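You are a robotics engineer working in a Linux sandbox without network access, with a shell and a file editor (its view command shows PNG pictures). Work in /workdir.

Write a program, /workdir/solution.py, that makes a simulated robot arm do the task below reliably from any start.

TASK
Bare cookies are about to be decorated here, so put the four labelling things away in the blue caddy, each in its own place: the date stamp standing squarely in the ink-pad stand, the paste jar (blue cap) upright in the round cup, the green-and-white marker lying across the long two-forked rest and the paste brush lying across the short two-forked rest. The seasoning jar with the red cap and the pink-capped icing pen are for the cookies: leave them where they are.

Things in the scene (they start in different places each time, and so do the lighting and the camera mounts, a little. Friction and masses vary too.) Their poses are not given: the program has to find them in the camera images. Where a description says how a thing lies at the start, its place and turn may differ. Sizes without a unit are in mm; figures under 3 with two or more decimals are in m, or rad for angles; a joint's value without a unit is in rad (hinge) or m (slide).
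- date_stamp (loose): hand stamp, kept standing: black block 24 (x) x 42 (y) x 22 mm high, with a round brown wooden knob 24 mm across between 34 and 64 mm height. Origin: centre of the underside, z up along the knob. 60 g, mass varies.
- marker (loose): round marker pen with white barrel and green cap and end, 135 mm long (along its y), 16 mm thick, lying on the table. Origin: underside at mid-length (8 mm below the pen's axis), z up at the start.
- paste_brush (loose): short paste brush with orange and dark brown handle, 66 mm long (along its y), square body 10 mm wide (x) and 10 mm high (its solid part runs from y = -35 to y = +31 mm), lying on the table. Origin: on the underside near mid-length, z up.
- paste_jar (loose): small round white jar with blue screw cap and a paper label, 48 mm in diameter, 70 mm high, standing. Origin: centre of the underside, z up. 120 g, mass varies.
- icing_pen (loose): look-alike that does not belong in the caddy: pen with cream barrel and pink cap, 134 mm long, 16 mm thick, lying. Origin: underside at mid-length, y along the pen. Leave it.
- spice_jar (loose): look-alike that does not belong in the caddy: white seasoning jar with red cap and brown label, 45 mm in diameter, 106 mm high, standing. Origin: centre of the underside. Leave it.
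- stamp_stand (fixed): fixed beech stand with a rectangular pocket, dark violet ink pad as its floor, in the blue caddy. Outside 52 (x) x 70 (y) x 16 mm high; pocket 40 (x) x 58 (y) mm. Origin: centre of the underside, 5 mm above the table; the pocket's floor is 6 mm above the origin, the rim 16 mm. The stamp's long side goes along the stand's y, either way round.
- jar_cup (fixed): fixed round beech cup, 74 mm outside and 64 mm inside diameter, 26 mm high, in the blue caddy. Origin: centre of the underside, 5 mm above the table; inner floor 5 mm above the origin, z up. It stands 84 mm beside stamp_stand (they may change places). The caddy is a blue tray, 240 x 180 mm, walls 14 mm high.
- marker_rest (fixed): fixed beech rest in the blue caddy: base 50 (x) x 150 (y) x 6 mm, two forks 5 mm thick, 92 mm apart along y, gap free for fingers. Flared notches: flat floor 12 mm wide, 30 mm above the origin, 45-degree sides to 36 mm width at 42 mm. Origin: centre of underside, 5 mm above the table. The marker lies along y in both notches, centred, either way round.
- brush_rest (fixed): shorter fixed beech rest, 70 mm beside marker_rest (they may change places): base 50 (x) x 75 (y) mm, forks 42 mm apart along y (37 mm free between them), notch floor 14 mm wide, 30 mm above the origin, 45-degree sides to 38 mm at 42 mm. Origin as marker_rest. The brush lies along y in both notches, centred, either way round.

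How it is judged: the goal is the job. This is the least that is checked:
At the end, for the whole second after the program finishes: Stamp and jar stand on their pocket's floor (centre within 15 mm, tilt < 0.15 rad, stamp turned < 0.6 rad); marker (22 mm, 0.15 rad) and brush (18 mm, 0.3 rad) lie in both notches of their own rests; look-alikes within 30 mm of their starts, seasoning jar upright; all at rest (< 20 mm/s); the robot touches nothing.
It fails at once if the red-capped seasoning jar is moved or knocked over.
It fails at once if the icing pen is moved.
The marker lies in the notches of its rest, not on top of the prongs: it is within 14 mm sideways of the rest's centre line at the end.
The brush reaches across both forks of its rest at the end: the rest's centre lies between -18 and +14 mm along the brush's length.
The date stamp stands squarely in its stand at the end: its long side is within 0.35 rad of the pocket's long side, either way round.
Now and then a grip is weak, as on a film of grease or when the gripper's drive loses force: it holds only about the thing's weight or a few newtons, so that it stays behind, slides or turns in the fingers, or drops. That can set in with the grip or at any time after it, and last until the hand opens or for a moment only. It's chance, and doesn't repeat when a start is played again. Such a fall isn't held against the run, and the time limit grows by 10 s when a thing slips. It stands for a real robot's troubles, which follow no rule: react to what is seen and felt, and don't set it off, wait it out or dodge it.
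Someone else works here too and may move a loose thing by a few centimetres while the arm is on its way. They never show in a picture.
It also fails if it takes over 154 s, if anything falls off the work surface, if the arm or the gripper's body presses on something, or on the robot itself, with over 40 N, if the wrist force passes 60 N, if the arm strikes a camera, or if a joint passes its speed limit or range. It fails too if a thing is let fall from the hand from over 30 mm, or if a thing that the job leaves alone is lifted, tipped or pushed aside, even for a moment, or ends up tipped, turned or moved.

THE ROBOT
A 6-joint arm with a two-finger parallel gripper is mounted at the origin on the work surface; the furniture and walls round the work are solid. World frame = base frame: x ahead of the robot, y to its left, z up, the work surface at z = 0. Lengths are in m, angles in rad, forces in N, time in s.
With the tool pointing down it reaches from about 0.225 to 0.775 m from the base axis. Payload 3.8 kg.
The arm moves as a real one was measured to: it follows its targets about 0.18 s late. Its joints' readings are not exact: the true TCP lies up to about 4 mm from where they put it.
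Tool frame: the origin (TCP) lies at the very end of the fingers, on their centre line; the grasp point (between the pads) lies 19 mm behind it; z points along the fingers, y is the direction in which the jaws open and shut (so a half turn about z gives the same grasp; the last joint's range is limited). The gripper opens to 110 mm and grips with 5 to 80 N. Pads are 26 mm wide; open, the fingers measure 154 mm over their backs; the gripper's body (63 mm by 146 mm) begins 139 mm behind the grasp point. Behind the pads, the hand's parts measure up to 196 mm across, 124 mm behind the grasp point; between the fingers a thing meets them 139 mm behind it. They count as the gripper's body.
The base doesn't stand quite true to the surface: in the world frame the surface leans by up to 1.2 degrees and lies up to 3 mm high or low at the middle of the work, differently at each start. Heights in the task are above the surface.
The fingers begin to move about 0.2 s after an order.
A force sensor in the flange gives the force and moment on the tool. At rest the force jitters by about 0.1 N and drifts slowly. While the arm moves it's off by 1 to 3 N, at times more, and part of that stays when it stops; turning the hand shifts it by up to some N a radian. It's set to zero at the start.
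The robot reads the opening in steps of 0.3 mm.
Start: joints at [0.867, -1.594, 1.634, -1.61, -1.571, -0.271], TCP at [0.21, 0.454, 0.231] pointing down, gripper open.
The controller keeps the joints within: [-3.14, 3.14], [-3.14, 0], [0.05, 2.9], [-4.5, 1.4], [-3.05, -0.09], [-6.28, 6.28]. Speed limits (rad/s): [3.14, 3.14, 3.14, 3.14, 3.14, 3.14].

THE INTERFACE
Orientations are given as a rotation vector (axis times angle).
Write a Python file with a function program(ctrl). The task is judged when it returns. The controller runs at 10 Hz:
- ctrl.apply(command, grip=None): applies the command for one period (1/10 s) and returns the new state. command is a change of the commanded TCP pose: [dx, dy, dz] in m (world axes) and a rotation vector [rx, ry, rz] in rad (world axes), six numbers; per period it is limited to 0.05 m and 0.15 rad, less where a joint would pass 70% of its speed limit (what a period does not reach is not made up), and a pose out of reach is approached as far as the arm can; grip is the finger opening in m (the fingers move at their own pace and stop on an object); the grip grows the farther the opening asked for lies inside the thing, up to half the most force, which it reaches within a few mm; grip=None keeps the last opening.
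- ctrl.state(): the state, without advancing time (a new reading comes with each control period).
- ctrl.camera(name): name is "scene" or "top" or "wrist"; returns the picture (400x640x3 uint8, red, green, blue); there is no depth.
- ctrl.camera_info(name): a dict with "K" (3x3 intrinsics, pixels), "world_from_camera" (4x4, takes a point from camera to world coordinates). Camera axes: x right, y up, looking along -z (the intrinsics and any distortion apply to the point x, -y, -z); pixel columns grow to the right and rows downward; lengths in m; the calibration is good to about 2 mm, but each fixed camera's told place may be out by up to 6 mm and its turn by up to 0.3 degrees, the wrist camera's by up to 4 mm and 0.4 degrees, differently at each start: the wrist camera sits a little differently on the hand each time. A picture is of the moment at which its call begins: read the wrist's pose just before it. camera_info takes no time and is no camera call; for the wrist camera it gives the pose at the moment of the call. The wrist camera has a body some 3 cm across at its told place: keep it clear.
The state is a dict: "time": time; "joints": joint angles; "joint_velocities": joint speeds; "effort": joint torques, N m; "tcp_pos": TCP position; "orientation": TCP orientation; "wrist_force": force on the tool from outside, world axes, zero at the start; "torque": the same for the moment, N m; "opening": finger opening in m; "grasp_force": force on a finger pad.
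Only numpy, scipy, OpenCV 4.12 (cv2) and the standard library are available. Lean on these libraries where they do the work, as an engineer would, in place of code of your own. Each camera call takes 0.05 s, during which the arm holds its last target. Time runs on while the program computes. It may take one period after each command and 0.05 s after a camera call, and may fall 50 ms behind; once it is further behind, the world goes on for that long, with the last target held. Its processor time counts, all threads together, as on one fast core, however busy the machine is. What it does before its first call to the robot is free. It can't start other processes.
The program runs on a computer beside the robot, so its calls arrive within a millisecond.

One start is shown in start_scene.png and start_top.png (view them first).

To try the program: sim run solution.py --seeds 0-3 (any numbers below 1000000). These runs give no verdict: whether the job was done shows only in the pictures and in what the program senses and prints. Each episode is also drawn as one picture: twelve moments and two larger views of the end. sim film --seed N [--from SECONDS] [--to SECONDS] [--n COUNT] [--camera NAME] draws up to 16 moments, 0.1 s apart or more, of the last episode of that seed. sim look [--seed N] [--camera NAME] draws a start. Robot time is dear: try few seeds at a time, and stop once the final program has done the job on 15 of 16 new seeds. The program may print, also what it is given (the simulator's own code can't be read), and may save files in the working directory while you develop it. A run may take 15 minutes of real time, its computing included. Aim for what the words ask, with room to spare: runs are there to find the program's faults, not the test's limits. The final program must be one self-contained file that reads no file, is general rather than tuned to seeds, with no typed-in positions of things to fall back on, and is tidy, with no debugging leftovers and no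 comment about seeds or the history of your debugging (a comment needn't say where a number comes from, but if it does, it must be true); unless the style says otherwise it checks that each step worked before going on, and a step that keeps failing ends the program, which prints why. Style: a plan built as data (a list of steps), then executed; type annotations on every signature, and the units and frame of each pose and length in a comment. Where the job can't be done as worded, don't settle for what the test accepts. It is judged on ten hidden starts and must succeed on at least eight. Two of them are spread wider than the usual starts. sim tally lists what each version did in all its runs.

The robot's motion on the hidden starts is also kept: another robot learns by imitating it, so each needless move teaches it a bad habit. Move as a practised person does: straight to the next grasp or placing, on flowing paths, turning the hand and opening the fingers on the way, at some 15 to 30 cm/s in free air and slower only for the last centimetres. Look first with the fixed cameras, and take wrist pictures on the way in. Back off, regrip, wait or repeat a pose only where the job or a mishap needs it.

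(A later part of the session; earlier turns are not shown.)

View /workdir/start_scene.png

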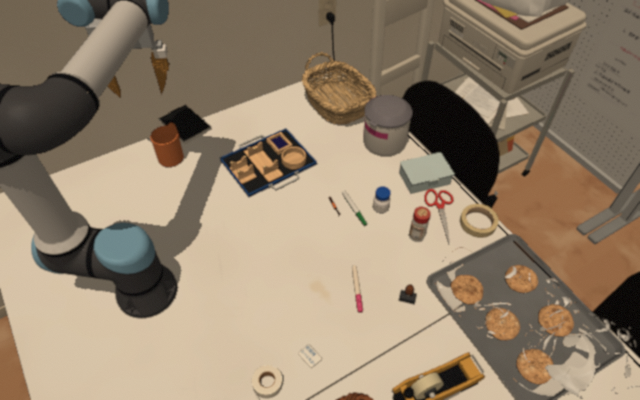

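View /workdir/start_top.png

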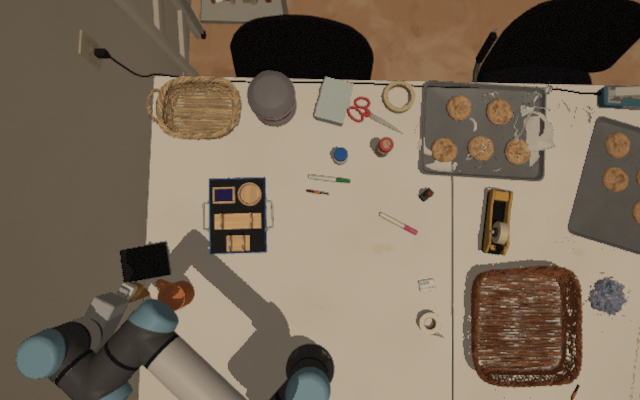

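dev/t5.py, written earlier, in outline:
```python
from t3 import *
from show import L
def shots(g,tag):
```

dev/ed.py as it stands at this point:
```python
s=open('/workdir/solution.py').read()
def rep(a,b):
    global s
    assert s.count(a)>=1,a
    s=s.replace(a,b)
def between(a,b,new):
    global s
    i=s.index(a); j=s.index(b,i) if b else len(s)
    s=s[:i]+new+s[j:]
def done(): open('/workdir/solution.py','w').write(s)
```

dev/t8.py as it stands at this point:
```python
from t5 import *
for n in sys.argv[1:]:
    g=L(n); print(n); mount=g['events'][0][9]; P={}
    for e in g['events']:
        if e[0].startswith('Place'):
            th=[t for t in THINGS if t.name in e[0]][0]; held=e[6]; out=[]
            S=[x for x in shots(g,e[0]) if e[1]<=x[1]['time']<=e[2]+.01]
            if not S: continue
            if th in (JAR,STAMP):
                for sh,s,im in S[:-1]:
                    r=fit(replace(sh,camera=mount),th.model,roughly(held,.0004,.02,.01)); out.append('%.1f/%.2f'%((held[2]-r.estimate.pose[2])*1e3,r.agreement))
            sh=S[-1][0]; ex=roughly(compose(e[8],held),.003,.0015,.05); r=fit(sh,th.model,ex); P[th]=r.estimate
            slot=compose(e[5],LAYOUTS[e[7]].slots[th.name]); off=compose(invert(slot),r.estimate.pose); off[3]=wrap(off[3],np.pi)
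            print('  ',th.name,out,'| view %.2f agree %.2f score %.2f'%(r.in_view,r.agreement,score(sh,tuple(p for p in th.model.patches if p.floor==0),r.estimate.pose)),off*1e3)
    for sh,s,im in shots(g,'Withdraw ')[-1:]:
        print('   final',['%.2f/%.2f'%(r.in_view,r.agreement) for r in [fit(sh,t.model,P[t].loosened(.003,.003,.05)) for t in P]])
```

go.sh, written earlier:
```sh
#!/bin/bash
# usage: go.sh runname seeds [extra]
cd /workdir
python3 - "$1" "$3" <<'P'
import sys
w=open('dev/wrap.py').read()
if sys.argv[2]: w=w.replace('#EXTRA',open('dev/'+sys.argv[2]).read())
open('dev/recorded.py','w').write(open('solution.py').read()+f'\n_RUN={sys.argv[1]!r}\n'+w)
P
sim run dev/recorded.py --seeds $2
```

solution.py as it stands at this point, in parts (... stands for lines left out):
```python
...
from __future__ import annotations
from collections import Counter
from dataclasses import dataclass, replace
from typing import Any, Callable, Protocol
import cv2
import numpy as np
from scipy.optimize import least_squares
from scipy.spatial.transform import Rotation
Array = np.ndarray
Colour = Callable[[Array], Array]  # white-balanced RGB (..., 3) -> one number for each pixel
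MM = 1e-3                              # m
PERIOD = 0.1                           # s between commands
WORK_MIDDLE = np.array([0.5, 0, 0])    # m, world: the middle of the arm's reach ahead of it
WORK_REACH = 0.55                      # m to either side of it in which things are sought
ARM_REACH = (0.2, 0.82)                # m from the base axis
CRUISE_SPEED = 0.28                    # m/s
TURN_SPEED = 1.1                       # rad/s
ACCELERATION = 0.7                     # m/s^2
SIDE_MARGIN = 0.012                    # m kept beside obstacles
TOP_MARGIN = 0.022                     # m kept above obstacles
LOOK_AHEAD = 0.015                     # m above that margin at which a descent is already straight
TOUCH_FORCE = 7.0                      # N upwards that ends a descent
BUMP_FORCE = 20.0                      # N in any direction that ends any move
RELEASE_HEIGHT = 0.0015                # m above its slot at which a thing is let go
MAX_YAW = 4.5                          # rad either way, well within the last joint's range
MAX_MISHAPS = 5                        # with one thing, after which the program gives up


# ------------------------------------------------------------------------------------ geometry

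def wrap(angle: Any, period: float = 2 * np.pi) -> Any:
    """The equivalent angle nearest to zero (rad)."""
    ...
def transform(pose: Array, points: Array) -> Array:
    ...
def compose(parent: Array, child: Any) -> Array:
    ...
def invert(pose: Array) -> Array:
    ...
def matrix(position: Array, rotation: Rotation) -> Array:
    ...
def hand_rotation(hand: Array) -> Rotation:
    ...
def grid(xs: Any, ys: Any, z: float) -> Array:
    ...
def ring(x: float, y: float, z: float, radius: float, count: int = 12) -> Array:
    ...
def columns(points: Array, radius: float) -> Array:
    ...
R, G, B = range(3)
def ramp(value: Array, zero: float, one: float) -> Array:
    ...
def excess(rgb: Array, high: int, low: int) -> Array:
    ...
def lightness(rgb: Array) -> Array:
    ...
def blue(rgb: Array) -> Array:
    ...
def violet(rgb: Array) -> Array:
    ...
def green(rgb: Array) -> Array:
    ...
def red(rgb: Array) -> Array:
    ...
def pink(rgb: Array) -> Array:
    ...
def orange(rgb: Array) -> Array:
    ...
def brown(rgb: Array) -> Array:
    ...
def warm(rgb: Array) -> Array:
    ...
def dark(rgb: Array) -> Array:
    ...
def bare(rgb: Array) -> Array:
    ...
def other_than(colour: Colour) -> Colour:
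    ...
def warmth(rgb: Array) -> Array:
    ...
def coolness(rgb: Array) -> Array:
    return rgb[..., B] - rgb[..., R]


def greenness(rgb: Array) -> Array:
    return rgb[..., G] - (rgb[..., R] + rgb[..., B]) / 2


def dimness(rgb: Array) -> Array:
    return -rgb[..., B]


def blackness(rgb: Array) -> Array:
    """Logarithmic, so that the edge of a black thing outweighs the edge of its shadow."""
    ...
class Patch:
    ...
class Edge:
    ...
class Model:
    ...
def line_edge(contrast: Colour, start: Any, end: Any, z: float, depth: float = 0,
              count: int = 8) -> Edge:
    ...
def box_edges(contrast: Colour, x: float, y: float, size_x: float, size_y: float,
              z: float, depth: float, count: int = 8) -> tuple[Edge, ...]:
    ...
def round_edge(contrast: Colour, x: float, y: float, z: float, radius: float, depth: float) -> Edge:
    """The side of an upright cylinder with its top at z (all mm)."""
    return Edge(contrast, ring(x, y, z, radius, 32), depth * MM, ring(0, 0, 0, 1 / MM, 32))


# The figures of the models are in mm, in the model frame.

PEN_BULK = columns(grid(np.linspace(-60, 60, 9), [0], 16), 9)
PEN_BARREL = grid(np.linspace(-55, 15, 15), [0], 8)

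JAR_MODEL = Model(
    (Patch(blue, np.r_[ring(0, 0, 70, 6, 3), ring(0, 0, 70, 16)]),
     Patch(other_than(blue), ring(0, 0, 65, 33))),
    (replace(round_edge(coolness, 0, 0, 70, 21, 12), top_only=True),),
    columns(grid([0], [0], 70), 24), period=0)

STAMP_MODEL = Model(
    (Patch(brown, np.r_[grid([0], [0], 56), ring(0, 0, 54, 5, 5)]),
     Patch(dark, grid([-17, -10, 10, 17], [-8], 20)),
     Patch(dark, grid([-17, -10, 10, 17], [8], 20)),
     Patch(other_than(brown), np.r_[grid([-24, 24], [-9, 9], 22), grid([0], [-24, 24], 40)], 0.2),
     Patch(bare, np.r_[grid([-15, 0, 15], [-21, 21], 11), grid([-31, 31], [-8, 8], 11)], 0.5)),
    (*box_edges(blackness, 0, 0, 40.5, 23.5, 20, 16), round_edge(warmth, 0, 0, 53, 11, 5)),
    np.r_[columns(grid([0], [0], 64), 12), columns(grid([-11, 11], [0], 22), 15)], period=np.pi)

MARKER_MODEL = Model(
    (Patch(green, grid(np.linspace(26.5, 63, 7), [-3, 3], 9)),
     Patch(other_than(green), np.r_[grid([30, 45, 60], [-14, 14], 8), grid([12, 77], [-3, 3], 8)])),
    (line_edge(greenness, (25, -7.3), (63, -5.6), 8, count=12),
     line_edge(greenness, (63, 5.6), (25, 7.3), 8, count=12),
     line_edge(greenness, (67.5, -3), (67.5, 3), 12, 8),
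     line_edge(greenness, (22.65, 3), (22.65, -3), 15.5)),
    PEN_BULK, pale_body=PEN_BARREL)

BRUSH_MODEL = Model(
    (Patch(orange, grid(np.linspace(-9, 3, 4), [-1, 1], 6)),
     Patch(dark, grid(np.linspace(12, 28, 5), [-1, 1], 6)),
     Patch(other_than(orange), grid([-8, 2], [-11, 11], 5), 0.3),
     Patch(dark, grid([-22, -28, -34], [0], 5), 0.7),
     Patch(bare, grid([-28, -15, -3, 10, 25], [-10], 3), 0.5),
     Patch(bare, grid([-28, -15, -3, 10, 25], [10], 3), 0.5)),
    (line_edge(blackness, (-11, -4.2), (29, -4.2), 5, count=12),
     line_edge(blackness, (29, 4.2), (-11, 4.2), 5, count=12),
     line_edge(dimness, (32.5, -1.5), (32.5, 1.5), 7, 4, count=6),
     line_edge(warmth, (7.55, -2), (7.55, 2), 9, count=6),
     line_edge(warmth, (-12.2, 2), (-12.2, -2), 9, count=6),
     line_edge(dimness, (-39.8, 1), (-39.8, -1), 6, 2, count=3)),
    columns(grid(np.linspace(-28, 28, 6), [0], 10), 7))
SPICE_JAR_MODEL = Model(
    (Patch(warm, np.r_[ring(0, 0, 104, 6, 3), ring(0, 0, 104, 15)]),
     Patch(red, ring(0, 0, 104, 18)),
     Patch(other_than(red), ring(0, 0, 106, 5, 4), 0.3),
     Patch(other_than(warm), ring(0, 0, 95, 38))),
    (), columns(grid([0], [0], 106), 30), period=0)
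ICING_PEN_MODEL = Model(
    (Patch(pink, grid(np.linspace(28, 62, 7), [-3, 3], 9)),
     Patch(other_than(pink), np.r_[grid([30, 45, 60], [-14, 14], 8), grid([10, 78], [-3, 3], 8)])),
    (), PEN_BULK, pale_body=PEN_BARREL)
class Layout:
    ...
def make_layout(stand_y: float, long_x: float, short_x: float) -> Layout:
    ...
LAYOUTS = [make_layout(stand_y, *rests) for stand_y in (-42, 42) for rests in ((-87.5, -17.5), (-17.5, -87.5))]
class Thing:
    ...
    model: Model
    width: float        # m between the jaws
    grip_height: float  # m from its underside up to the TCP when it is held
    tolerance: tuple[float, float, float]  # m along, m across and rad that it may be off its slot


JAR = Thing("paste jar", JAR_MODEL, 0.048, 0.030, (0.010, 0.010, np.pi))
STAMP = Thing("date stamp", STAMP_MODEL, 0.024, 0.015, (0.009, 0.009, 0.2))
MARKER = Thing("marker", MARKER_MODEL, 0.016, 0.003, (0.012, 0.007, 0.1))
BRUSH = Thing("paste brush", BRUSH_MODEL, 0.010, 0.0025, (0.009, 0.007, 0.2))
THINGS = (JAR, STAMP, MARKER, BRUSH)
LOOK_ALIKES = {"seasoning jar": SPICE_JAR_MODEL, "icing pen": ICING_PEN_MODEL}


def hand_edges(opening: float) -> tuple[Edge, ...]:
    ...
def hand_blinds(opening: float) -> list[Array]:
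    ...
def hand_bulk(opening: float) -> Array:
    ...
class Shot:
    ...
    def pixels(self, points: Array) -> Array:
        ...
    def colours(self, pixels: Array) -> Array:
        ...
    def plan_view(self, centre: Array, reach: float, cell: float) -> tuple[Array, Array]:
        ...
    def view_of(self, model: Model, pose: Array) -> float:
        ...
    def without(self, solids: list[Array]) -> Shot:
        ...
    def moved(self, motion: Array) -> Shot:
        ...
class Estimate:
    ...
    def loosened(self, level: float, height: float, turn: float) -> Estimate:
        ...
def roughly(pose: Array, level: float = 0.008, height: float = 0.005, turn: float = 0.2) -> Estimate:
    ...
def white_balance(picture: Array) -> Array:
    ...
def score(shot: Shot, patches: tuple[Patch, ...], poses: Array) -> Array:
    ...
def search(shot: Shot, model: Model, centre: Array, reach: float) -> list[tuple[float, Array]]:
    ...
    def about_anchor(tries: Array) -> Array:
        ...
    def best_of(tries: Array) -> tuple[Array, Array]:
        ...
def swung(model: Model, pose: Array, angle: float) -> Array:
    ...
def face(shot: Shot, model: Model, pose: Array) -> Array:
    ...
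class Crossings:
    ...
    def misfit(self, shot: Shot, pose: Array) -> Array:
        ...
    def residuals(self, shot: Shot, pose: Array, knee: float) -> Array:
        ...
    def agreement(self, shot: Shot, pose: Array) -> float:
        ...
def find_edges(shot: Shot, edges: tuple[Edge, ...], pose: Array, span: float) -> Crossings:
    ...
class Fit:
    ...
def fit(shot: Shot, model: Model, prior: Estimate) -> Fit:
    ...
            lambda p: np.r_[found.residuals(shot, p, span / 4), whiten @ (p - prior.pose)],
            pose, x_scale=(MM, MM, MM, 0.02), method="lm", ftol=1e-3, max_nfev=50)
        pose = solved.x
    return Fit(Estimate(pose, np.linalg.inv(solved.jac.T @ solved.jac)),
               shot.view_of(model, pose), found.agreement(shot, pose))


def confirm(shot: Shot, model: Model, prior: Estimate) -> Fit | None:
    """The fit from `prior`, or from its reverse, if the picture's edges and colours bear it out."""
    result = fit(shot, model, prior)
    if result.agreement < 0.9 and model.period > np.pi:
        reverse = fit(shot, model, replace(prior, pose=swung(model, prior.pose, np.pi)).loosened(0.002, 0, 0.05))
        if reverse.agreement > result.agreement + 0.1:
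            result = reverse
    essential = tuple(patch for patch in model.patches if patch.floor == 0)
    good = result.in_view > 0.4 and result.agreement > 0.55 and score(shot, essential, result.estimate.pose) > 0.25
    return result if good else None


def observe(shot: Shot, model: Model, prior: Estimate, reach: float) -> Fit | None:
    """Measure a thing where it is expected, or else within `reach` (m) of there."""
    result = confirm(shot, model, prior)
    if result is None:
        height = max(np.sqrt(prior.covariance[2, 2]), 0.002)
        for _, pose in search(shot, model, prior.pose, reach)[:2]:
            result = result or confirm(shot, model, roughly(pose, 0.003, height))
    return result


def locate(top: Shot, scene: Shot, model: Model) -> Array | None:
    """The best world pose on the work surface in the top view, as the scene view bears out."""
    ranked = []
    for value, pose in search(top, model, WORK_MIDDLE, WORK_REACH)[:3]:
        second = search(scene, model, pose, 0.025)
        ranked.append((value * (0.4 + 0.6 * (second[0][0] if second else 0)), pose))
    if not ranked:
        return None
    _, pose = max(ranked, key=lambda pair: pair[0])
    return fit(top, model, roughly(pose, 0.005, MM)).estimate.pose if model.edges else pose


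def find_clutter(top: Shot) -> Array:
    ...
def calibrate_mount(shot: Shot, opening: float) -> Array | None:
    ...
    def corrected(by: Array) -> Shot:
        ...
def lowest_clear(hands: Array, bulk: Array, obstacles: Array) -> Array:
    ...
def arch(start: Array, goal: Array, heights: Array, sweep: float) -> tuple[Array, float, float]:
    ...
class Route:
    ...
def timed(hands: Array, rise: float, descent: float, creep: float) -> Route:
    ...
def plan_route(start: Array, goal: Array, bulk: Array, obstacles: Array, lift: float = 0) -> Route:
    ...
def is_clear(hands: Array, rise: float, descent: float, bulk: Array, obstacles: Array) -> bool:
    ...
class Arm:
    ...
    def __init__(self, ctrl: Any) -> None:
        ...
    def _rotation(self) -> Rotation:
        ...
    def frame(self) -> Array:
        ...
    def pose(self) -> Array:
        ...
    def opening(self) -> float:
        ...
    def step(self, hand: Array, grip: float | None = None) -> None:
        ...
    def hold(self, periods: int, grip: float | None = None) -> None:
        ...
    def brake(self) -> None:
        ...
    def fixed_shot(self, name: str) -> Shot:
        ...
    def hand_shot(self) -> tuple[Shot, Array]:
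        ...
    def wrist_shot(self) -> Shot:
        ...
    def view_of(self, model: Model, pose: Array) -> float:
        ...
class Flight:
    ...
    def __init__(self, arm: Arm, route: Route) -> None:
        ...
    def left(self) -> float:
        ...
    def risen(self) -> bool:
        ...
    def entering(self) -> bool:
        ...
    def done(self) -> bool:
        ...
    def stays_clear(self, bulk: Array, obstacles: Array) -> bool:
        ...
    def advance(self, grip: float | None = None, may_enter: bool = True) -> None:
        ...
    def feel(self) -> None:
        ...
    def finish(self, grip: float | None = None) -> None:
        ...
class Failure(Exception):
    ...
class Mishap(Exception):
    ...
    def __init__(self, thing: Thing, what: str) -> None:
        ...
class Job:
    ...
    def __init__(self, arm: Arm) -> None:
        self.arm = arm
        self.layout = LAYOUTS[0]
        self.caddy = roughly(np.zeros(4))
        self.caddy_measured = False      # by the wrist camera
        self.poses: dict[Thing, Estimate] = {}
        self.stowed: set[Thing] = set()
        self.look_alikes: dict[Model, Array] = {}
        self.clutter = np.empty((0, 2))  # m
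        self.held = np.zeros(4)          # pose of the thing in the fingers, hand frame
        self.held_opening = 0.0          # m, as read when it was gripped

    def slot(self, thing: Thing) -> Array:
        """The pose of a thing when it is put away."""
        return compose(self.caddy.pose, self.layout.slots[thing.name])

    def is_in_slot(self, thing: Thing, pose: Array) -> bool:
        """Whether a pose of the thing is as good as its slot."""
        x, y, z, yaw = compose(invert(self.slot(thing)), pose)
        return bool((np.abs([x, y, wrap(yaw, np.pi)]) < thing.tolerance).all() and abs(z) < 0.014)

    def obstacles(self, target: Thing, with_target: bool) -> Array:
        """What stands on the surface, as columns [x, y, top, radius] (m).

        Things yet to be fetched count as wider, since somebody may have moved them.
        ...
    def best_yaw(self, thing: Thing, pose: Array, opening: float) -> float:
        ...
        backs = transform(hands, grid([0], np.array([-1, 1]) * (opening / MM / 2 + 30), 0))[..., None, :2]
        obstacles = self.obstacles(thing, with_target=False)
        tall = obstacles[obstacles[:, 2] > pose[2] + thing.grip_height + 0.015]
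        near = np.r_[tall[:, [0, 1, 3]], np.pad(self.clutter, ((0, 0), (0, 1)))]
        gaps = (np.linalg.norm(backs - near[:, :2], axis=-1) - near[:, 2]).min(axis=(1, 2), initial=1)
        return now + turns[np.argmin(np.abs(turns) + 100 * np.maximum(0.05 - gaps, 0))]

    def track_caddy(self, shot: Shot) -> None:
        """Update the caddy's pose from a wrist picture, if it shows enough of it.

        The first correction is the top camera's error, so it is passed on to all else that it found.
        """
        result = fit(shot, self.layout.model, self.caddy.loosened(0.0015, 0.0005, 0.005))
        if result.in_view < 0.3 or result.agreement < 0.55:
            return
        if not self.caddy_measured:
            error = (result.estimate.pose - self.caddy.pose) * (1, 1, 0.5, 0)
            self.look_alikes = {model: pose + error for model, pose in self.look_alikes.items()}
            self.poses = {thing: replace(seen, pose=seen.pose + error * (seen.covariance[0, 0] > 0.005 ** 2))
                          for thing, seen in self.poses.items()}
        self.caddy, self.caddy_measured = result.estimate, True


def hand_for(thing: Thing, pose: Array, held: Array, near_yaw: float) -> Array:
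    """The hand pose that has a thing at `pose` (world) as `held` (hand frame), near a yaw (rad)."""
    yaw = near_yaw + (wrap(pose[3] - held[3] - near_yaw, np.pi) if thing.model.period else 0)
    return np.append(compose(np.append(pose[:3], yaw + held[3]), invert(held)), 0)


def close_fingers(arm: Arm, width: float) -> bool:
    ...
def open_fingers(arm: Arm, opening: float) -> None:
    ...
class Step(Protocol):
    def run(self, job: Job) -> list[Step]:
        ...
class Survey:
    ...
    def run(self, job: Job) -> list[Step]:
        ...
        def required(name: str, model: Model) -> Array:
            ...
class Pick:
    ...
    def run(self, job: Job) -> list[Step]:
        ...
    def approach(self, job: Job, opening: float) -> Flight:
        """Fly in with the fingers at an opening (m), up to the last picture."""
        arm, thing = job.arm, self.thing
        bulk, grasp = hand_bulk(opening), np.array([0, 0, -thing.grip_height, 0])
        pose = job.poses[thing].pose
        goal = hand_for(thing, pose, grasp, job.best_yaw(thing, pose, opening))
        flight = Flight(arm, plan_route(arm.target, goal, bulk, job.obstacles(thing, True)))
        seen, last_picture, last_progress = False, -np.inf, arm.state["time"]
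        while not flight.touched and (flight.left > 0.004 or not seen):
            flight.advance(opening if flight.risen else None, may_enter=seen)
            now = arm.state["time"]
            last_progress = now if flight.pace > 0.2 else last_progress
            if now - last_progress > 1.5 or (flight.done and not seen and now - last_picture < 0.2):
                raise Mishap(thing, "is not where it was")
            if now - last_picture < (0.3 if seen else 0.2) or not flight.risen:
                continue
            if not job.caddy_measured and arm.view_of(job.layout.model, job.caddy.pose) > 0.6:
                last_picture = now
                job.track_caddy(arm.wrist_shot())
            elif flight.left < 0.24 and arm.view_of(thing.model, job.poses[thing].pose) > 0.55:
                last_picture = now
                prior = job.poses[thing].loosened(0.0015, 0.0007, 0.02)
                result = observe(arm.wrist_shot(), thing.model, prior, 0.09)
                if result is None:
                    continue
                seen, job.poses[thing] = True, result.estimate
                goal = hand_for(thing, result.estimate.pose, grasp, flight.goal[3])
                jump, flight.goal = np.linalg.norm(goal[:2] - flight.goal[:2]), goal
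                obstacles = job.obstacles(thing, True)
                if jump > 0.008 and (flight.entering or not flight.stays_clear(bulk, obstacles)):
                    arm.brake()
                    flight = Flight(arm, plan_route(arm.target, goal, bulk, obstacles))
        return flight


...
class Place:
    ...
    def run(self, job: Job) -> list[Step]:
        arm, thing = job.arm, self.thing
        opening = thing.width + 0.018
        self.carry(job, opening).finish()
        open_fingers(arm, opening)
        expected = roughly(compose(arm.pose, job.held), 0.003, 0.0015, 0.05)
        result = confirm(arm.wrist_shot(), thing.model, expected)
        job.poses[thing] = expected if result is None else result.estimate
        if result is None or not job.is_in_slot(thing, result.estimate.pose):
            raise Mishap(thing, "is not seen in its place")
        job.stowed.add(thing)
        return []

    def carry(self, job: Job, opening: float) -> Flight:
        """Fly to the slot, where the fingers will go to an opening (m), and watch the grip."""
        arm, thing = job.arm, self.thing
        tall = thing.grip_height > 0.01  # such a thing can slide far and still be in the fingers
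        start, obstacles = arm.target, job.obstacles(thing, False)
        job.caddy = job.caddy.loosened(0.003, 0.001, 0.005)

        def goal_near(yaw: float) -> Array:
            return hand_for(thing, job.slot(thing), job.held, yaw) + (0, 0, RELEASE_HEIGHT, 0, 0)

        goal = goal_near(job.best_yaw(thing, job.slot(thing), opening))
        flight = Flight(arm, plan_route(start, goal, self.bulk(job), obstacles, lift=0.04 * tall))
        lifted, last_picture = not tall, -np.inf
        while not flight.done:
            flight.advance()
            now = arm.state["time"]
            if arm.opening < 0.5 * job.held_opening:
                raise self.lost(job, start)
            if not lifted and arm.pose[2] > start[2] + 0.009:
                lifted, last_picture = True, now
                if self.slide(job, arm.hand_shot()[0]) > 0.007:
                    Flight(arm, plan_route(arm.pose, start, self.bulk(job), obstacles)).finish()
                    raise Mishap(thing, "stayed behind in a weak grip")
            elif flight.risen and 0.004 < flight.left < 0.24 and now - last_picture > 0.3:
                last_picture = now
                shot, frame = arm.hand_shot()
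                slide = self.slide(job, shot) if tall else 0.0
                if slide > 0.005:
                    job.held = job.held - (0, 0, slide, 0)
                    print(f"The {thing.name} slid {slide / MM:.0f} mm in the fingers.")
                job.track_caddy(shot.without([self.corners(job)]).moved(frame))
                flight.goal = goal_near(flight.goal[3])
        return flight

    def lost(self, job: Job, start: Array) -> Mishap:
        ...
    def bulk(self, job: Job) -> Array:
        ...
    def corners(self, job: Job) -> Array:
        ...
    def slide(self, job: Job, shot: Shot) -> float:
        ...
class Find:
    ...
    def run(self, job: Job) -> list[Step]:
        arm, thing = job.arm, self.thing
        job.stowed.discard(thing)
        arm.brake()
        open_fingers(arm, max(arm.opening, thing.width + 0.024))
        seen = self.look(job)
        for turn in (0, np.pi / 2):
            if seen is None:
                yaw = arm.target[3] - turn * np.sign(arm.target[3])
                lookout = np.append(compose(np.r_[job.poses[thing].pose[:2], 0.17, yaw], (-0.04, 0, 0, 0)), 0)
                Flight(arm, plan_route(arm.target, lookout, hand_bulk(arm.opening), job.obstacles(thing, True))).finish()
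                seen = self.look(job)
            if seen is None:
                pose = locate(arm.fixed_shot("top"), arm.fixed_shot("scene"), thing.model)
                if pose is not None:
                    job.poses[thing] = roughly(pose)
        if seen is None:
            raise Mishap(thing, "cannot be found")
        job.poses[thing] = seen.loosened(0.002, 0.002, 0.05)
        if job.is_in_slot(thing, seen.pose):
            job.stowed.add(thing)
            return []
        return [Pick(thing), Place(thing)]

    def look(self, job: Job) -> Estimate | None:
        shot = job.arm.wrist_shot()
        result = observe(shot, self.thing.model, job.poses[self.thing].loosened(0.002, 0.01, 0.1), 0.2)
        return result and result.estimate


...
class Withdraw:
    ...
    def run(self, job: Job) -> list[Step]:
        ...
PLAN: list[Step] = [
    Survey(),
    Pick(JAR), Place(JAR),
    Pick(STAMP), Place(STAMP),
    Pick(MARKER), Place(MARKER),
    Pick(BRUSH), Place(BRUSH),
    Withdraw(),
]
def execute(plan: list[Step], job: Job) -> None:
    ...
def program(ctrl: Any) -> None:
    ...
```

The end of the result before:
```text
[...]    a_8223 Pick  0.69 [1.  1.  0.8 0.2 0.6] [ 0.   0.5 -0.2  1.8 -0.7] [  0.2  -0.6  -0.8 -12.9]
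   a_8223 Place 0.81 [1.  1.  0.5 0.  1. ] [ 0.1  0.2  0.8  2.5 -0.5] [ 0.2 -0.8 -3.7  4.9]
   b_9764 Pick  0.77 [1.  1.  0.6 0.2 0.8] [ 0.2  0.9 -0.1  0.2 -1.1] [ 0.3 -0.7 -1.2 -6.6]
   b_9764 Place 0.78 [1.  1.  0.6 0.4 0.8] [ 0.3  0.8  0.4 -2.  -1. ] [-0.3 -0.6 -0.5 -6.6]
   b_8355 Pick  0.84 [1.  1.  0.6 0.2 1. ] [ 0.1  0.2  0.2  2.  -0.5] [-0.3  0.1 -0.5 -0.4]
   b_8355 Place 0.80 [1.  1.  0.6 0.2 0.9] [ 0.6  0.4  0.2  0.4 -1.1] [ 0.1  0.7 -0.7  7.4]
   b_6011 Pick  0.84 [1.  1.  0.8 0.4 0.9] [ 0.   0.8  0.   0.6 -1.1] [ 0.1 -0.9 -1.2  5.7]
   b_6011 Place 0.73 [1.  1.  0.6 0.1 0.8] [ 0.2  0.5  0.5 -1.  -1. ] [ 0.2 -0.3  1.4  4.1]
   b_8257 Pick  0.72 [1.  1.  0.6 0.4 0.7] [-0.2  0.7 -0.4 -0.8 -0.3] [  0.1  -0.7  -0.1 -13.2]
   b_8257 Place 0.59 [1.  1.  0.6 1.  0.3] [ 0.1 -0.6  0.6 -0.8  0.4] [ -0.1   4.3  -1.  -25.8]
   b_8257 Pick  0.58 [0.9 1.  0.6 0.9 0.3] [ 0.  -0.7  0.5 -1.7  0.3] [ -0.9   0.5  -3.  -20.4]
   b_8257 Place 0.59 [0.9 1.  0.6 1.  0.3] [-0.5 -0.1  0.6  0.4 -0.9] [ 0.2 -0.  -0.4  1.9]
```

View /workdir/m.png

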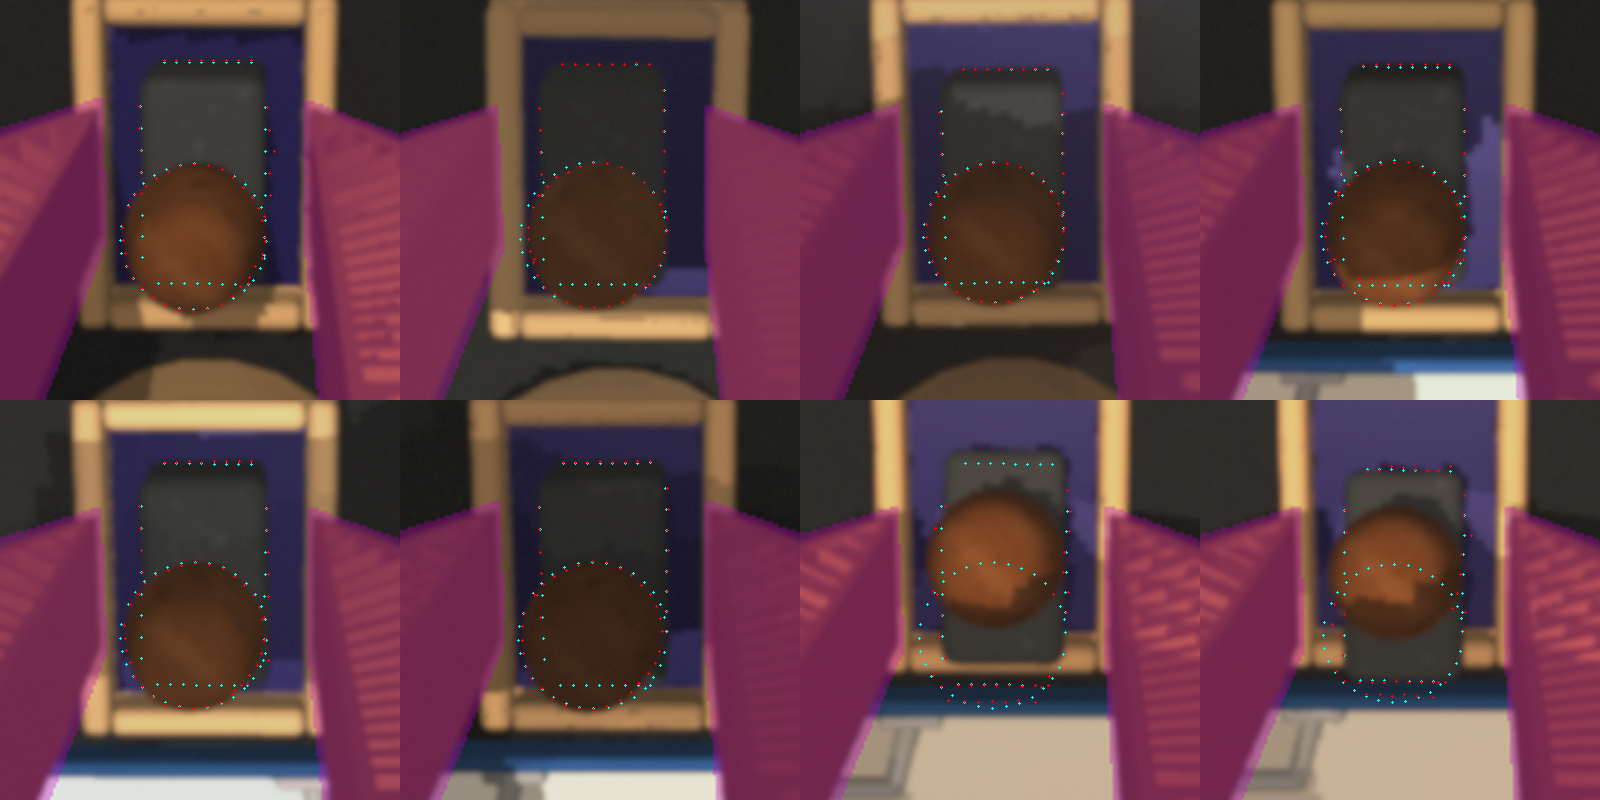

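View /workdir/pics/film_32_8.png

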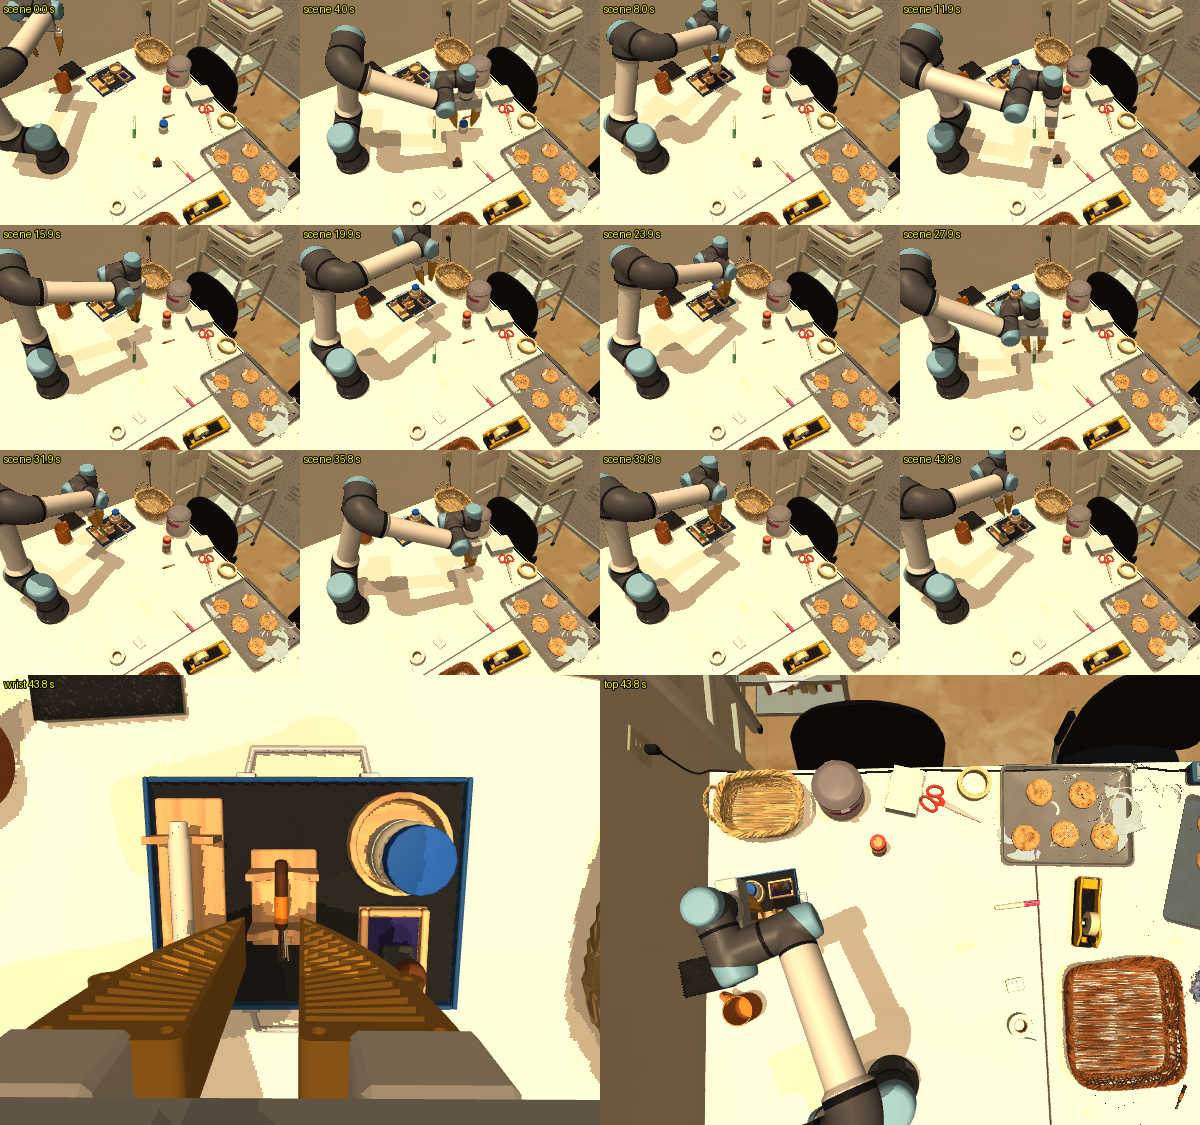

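```bash
cd /workdir/dev; cat > t13.py <<'E'
from t5 import *
np.set_printoptions(precision=2)
I=[]
for th in (BRUSH,MARKER):
  m=th.model
  for n in sys.argv[1:]:
    g=L(n); tag='Pick '+th.name; z=[t[2] for t in g['touch'] if t[0]==tag][0]; e=[e for e in g['events'] if e[0]==tag][0]
    for sh,s,im in shots(g,tag)[-2:]:
        p0=e[4][th.name].copy(); p0[2]=z
        r=confirm(sh,m,roughly(p0,.003,.00005,.05))
        if r is None: continue
        p=r.estimate.pose; f=find_edges(sh,m.edges,p,3); mis=np.where(f.weights>0,f.misfit(sh,p),np.nan); sp=np.cumsum([len(x.top) for x in m.edges])[:-1]
        mm=np.linalg.norm(sh.camera[:3,3]-p[:3])/410*1e3
        zz=fit(sh,m,roughly(p,.003,.02,.05)).estimate.pose[2]
        print(th.name,n,'h %.0f dir %d'%(s['tcp_pos'][2]*1e3,np.cos(p[3]-e[8][3]).round()),np.array([-np.nanmedian(x)*mm for x in np.split(mis,sp)]),'zerr %.1f'%((zz-z)*1e3))
    if th is BRUSH: I.append(draw(sh,im,m,p,sh.pixels(p[:3]),80))
I+=[I[0]*0]*(-len(I)%4)
save('../m.png',np.vstack([np.hstack(I[i:i+4]) for i in range(0,len(I),4)]))
E
python3 t13.py a_2962 a_2552 a_8223 b_9764 b_8355 b_6011 b_8257 2>/dev/null
```

View /workdir/m.png

```text
paste brush a_2962 h 36 dir 1 [-0.41 -0.46 -0.14  0.08  0.05 -0.52] zerr -2.2
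paste brush a_2962 h 16 dir 1 [-0.29 -0.38 -0.23  0.07  0.06 -0.72] zerr -2.4
paste brush a_2552 h 38 dir -1 [-0.3  -0.36  0.07  0.13 -0.    1.24] zerr 4.0
paste brush a_2552 h 18 dir -1 [-0.24 -0.29  0.09  0.07  0.01  1.47] zerr 3.8
paste brush a_8223 h 40 dir -1 [-0.17 -0.12 -0.16  0.15 -0.24  1.6 ] zerr 4.3
paste brush a_8223 h 18 dir -1 [-0.14 -0.14 -0.17  0.14 -0.23  0.98] zerr 0.7
paste brush b_9764 h 31 dir 1 [-0.35 -0.51 -0.12  0.01  0.08 -0.58] zerr -2.0
paste brush b_9764 h 5 dir 1 [-0.39 -0.41 -0.03 -0.05  0.09 -1.05] zerr -2.6
paste brush b_8355 h 29 dir -1 [-0.47 -0.4  -0.2   0.22 -0.16  1.56] zerr -1.3
paste brush b_8355 h 10 dir -1 [-0.38 -0.36 -0.1   0.17 -0.13  1.38] zerr 3.1
paste brush b_6011 h 48 dir -1 [-0.35 -0.46 -0.15  0.26 -0.22  1.3 ] zerr 0.0
paste brush b_6011 h 20 dir -1 [-0.24 -0.27 -0.12  0.19 -0.19  1.12] zerr 2.3
paste brush b_8257 h 32 dir 1 [-0.4  -0.46 -0.32 -0.05 -0.1  -0.82] zerr -3.5
paste brush b_8257 h 8 dir 1 [-0.3  -0.43 -0.17 -0.   -0.1  -0.13] zerr -1.2
marker a_2962 h 55 dir -1 [ 0.04  0.07 -0.1  -0.12] zerr -1.2
marker a_2962 h 14 dir -1 [ 0.18  0.15  0.03 -0.02] zerr 0.7
marker a_2552 h 56 dir 1 [-0.07 -0.07 -0.12 -0.12] zerr -1.6
marker a_2552 h 17 dir 1 [ 0.04  0.04 -0.03 -0.05] zerr -0.3
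marker a_8223 h 29 dir -1 [-0.06 -0.03  0.14  0.04] zerr 0.7
marker a_8223 h 11 dir -1 [-0.02 -0.    0.26  0.1 ] zerr 1.6
marker b_9764 h 28 dir -1 [-0.08 -0.07 -0.02 -0.06] zerr -0.8
marker b_9764 h 9 dir -1 [-0.02 -0.01  0.   -0.04] zerr -0.3
marker b_8355 h 39 dir 1 [-0.05 -0.07 -0.02 -0.03] zerr -0.8
marker b_8355 h 15 dir 1 [-0.03 -0.02  0.01  0.01] zerr -0.1
marker b_6011 h 22 dir 1 [0.15 0.15 0.07 0.1 ] zerr 1.6
marker b_6011 h 5 dir 1 [0.22 0.21 0.09 0.09] zerr 1.7
marker b_8257 h 40 dir -1 [0.09 0.06 0.05 0.02] zerr 0.9
marker b_8257 h 16 dir -1 [0.17 0.18 0.1  0.07] zerr 1.8
```

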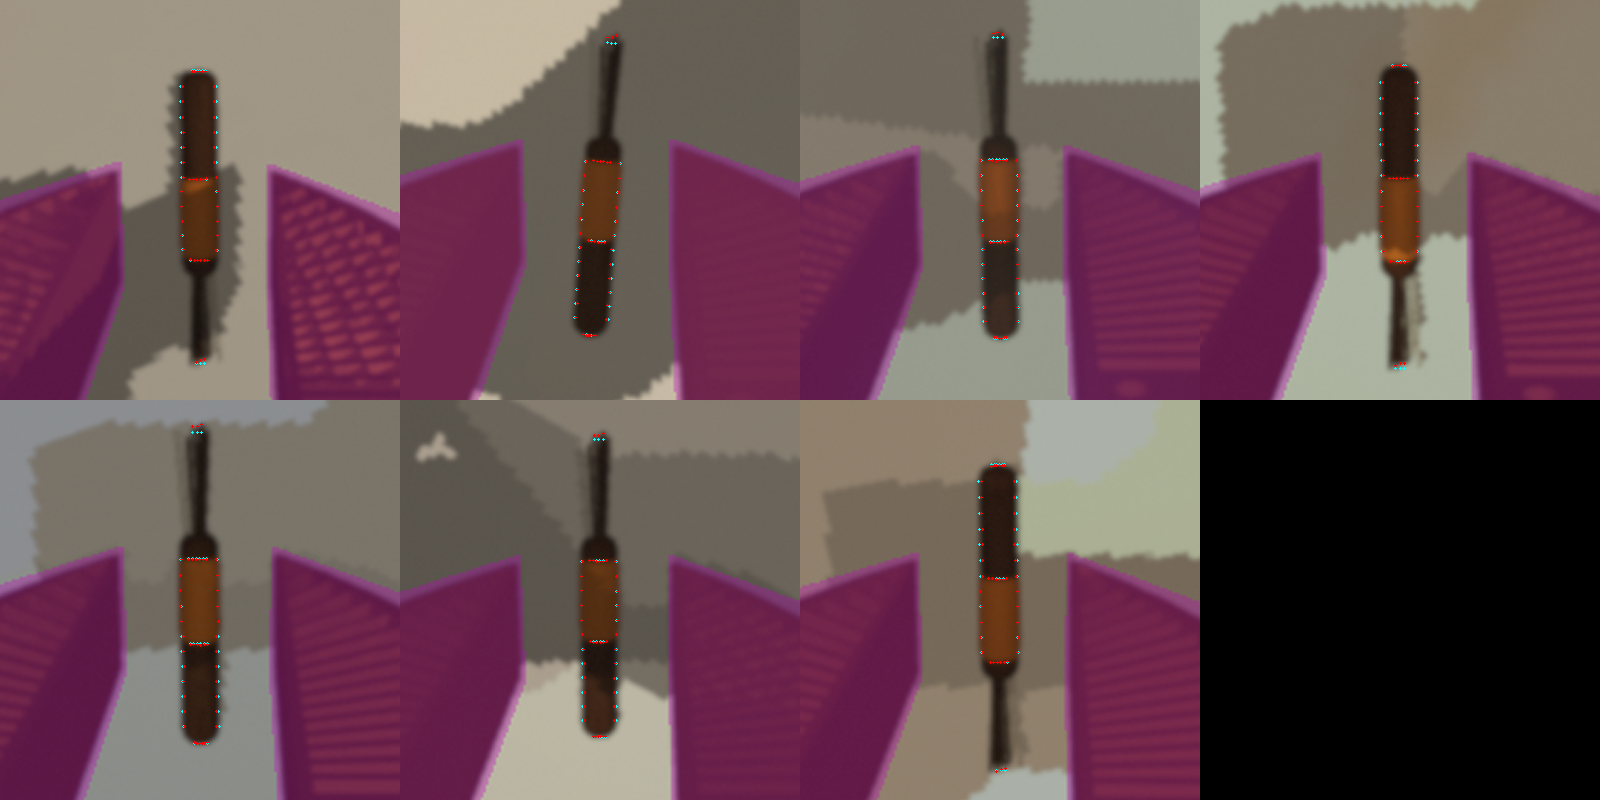

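```bash
cd /workdir/dev; python3 - <<'E'
from ed import *
rep("4.2)","3.85)")
rep("(32.5, -1.5), (32.5, 1.5)","(32.35, -1.5), (32.35, 1.5)")
rep("(7.55, -2), (7.55, 2)","(7.65, -2), (7.65, 2)")
rep("(-12.2, 2), (-12.2, -2)","(-12.15, 2), (-12.15, -2)")
rep("(-39.8, 1), (-39.8, -1), 6, 2, count=3)","(-40.75, 1), (-40.75, -1), 2.2, count=3)")
rep("(25, -7.3), (63, -5.6)","(25, -7.35), (63, -5.65)");rep("(63, 5.6), (25, 7.3)","(63, 5.65), (25, 7.35)");rep("(22.65, 3), (22.65, -3)","(22.6, 3), (22.6, -3)")
rep("box_edges(blackness, 0, 0, 40.5, 23.5, 20, 16), round_edge(warmth, 0, 0, 53, 11, 5)","box_edges(blackness, 0, 0, 41, 23.6, 20, 16), round_edge(redness, 0, 0, 51, 11.7, 4)")
rep('''def dimness(''','''def redness(rgb: Array) -> Array:
    """A ratio, for a rounded knob whose shading would hide its outline."""
    return 1.5 * excess(rgb, R, G)


def dimness(''')
between("def confirm(","def locate(",'''def confirm(shot: Shot, model: Model, prior: Estimate) -> Fit:
    """The fit from `prior` or from its reverse; its agreement is 0 if the colours belie it."""
    result = fit(shot, model, prior)
    if result.agreement < 0.9 and model.period > np.pi:
        reverse = replace(prior, pose=swung(model, prior.pose, np.pi)).loosened(0.002, 0, 0.05)
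        result = max(result, fit(shot, model, reverse), key=lambda one: one.agreement + 0.1 * (one is result))
    essential = tuple(patch for patch in model.patches if patch.floor == 0)
    borne_out = result.in_view > 0.4 and score(shot, essential, result.estimate.pose) > 0.25
    return result if borne_out else replace(result, agreement=0.0)


def observe(shot: Shot, model: Model, prior: Estimate, reach: float) -> Fit:
    """The best fit of a thing where it is expected, or else within `reach` (m) of there."""
    fits = [confirm(shot, model, prior)]
    if fits[0].agreement < GOOD_FIT:
        height = max(np.sqrt(prior.covariance[2, 2]), 0.002)
        fits += [confirm(shot, model, roughly(pose, 0.003, height))
                 for _, pose in search(shot, model, prior.pose, reach)[:2]]
    return max(fits, key=lambda one: one.agreement)


''')
rep("MAX_MISHAPS = 5","GOOD_FIT = 0.68                        # share of edges that fit when a thing is as expected\nFAIR_FIT = 0.4                         # the same when it is recognised but may be askew\nMAX_MISHAPS = 5")
rep("        self.caddy_measured = False      # by the wrist camera\n","")
between("    def track_caddy(","def hand_for(",'''    def track_caddy(self, shot: Shot) -> None:
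        """Update the caddy's pose from a wrist picture, if it shows enough of it.

        The arm's own error changes from place to place, so earlier pictures count for little.
        """
        result = fit(shot, self.layout.model, self.caddy.loosened(0.006, 0.001, 0.005))
        if result.in_view > 0.2 and result.agreement > GOOD_FIT:
            self.caddy = result.estimate


''')
between("            if now - last_picture < (0.3","                last_picture = now\n                prior",'''            if (flight.risen and flight.left < 0.24 and now - last_picture > (0.3 if seen else 0.2)
                    and arm.view_of(thing.model, job.poses[thing].pose) > 0.55):
''')
rep("                if result is None:\n                    continue\n                seen,","                if result.agreement < FAIR_FIT:\n                    continue\n                seen,")
between("        expected = roughly(compose(arm.pose","        job.stowed.add(thing)\n        return []\n\n    def carry",'''        expected = roughly(compose(arm.pose, job.held), 0.004, 0.002, 0.05)
        shot = arm.wrist_shot()
        job.track_caddy(shot)
        result = confirm(shot, thing.model, expected)
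        job.poses[thing] = result.estimate if result.agreement > FAIR_FIT else expected
        if not job.is_in_slot(thing, result):
            raise Mishap(thing, "is not seen in its place")
''')
rep('''    def is_in_slot(self, thing: Thing, pose: Array) -> bool:
        """Whether a pose of the thing is as good as its slot."""
        x, y, z, yaw = compose(invert(self.slot(thing)), pose)
        return bool((np.abs([x, y, wrap(yaw, np.pi)]) < thing.tolerance).all() and abs(z) < 0.014)''','''    def is_in_slot(self, thing: Thing, seen: Fit) -> bool:
        """Whether the thing is seen level and as good as in its slot."""
        x, y, z, yaw = compose(invert(self.slot(thing)), seen.estimate.pose)
        near = (np.abs([x, y, wrap(yaw, np.pi)]) < thing.tolerance).all() and abs(z) < 0.012
        return bool(near and seen.agreement > GOOD_FIT)''')
rep("        job.caddy = job.caddy.loosened(0.003, 0.001, 0.005)\n","")
rep("(0.009, 0.009, 0.2))\nMARKER","(0.008, 0.008, 0.2))\nMARKER")
rep('''        job.poses[thing] = seen.loosened(0.002, 0.002, 0.05)
        if job.is_in_slot(thing, seen.pose):''','''        job.poses[thing] = seen.estimate.loosened(0.002, 0.002, 0.05)
        if job.is_in_slot(thing, seen):''')
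rep("def look(self, job: Job) -> Estimate | None:","def look(self, job: Job) -> Fit | None:")
rep("        return result and result.estimate","        return result if result.agreement > FAIR_FIT else None")
done()
E
sed -i 's/if r is None: continue/if r.agreement<.4: continue/' t13.py; python3 t13.py a_2962 a_2552 a_8223 b_9764 b_8355 b_6011 b_8257 2>/dev/null | awk '{print $1,$(NF)}' | xargs; python3 t8.py a_2962 a_2552 a_8223 b_9764 b_8355 b_6011 b_8257 | grep stamp; ./go.sh c 8-13
```

```text
paste 0.3 paste 0.1 paste 2.4 paste 19.1 paste 1.0 paste 0.1 paste 0.2 paste -0.4 paste 1.1 paste 0.6 paste 0.1 paste -0.0 paste -1.2 paste 1.2 marker -1.7 marker 0.3 marker -2.1 marker -0.7 marker 0.2 marker 1.2 marker -1.2 marker -0.8 marker -1.3 marker -0.4 marker 1.1 marker 1.3 marker 0.4 marker 1.3
   date stamp ['-2.8/0.75', '-3.0/0.52', '-3.2/0.56', '-4.8/0.75', '-2.8/0.56'] | view 1.00 agree 0.81 score 1.00 [ 0.6 -0.3  3.5 -6.2]
   date stamp ['-2.0/0.83', '-1.2/0.79', '-2.1/0.83', '-8.6/0.60', '-5.0/0.79', '-8.7/0.52'] | view 1.00 agree 0.86 score 1.00 [-0.3  0.7 -0.1 16.4]
   date stamp ['-1.9/0.79', '-2.0/0.79', '-4.6/0.79', '-3.6/0.59', '-5.7/0.76'] | view 1.00 agree 0.83 score 1.00 [-0.4 -0.3 -1.1  5.9]
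   date stamp ['-2.5/0.78', '-3.2/0.81', '-2.8/0.93', '-3.7/0.79', '-4.8/0.81', '-8.4/0.78'] | view 1.00 agree 0.84 score 1.00 [ 0.5 -0.4  3.2 -3.6]
   date stamp ['5.3/0.72', '1.4/0.54', '1.8/0.63', '2.7/0.68', '4.3/0.75', '1.3/0.50'] | view 1.00 agree 0.86 score 1.00 [-1.4 -0.1  1.9 -3.1]
   date stamp ['-2.5/0.81', '-2.4/0.78', '-2.4/0.78', '-3.2/0.67', '-3.5/0.78', '-8.0/0.54'] | view 1.00 agree 0.86 score 1.00 [  0.5  -0.2   3.8 -10. ]
   date stamp ['-3.7/0.83', '-3.3/0.90', '-3.8/0.83', '-4.0/0.86', '-4.4/0.89', '-4.8/0.86'] | view 1.00 agree 0.42 score 0.54 [  4.1  -0.7  10.5 -20.2]
   date stamp ['-1.5/0.44', '0.2/0.37', '1.2/0.52', '0.9/0.48'] | view 1.00 agree 0.61 score 0.50 [ -0.8  -0.3   7.7 -13.2]
seed 8: ran (34.98 s, 0.23 s of it while the program computed)
  peaks (forces smoothed over 0.04 s; joint_speed as a share of its limit): {'wrist_N': 23.16, 'joint_speed': 0.49}; upsets: ['date_stamp was moved 16 mm at 11.7 s']
  printed:
    All four things are in their places.
    log c_8257
seed 9: ran (32.04 s, 0.24 s of it while the program computed)
  peaks (forces smoothed over 0.04 s; joint_speed as a share of its limit): {'wrist_N': 33.21, 'joint_speed': 0.49}; upsets: ['date_stamp was moved 22 mm at 9.9 s']
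  printed:
    All four things are in their places.
    log c_4721
seed 10: ran (29.82 s, 0.22 s of it while the program computed)
  peaks (forces smoothed over 0.04 s; joint_speed as a share of its limit): {'wrist_N': 17.95, 'joint_speed': 0.47}
  printed:
    All four things are in their places.
    log c_7928
seed 11: ran (33.65 s, 0.25 s of it while the program computed)
  peaks (forces smoothed over 0.04 s; joint_speed as a share of its limit): {'wrist_N': 11.03, 'joint_speed': 0.24}
  printed:
    All four things are in their places.
    log c_9502
seed 12: ran (31.96 s, 0.41 s of it while the program computed)
  peaks (forces smoothed over 0.04 s; joint_speed as a share of its limit): {'wrist_N': 2.3, 'joint_speed': 0.53}
  printed:
    All four things are in their places.
    log c_0030
seed 13: ran (32.37 s, 0.12 s of it while the program computed)
  peaks (forces smoothed over 0.04 s; joint_speed as a share of its limit): {'wrist_N': 21.99, 'joint_speed': 0.27}; upsets: ['date_stamp was moved 32 mm at 2.4 s']
  printed:
    All four things are in their places.
    log c_9286
seed 8 drawn, picture: /workdir/pics/film_38_8.png
seed 9 drawn, picture: /workdir/pics/film_38_9.png
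seed 10 drawn, picture: /workdir/pics/film_38_10.png
seed 11 drawn, picture: /workdir/pics/film_38_11.png
seed 12 drawn, picture: /workdir/pics/film_38_12.png
seed 13 drawn, picture: /workdir/pics/film_38_13.png
6 run
```

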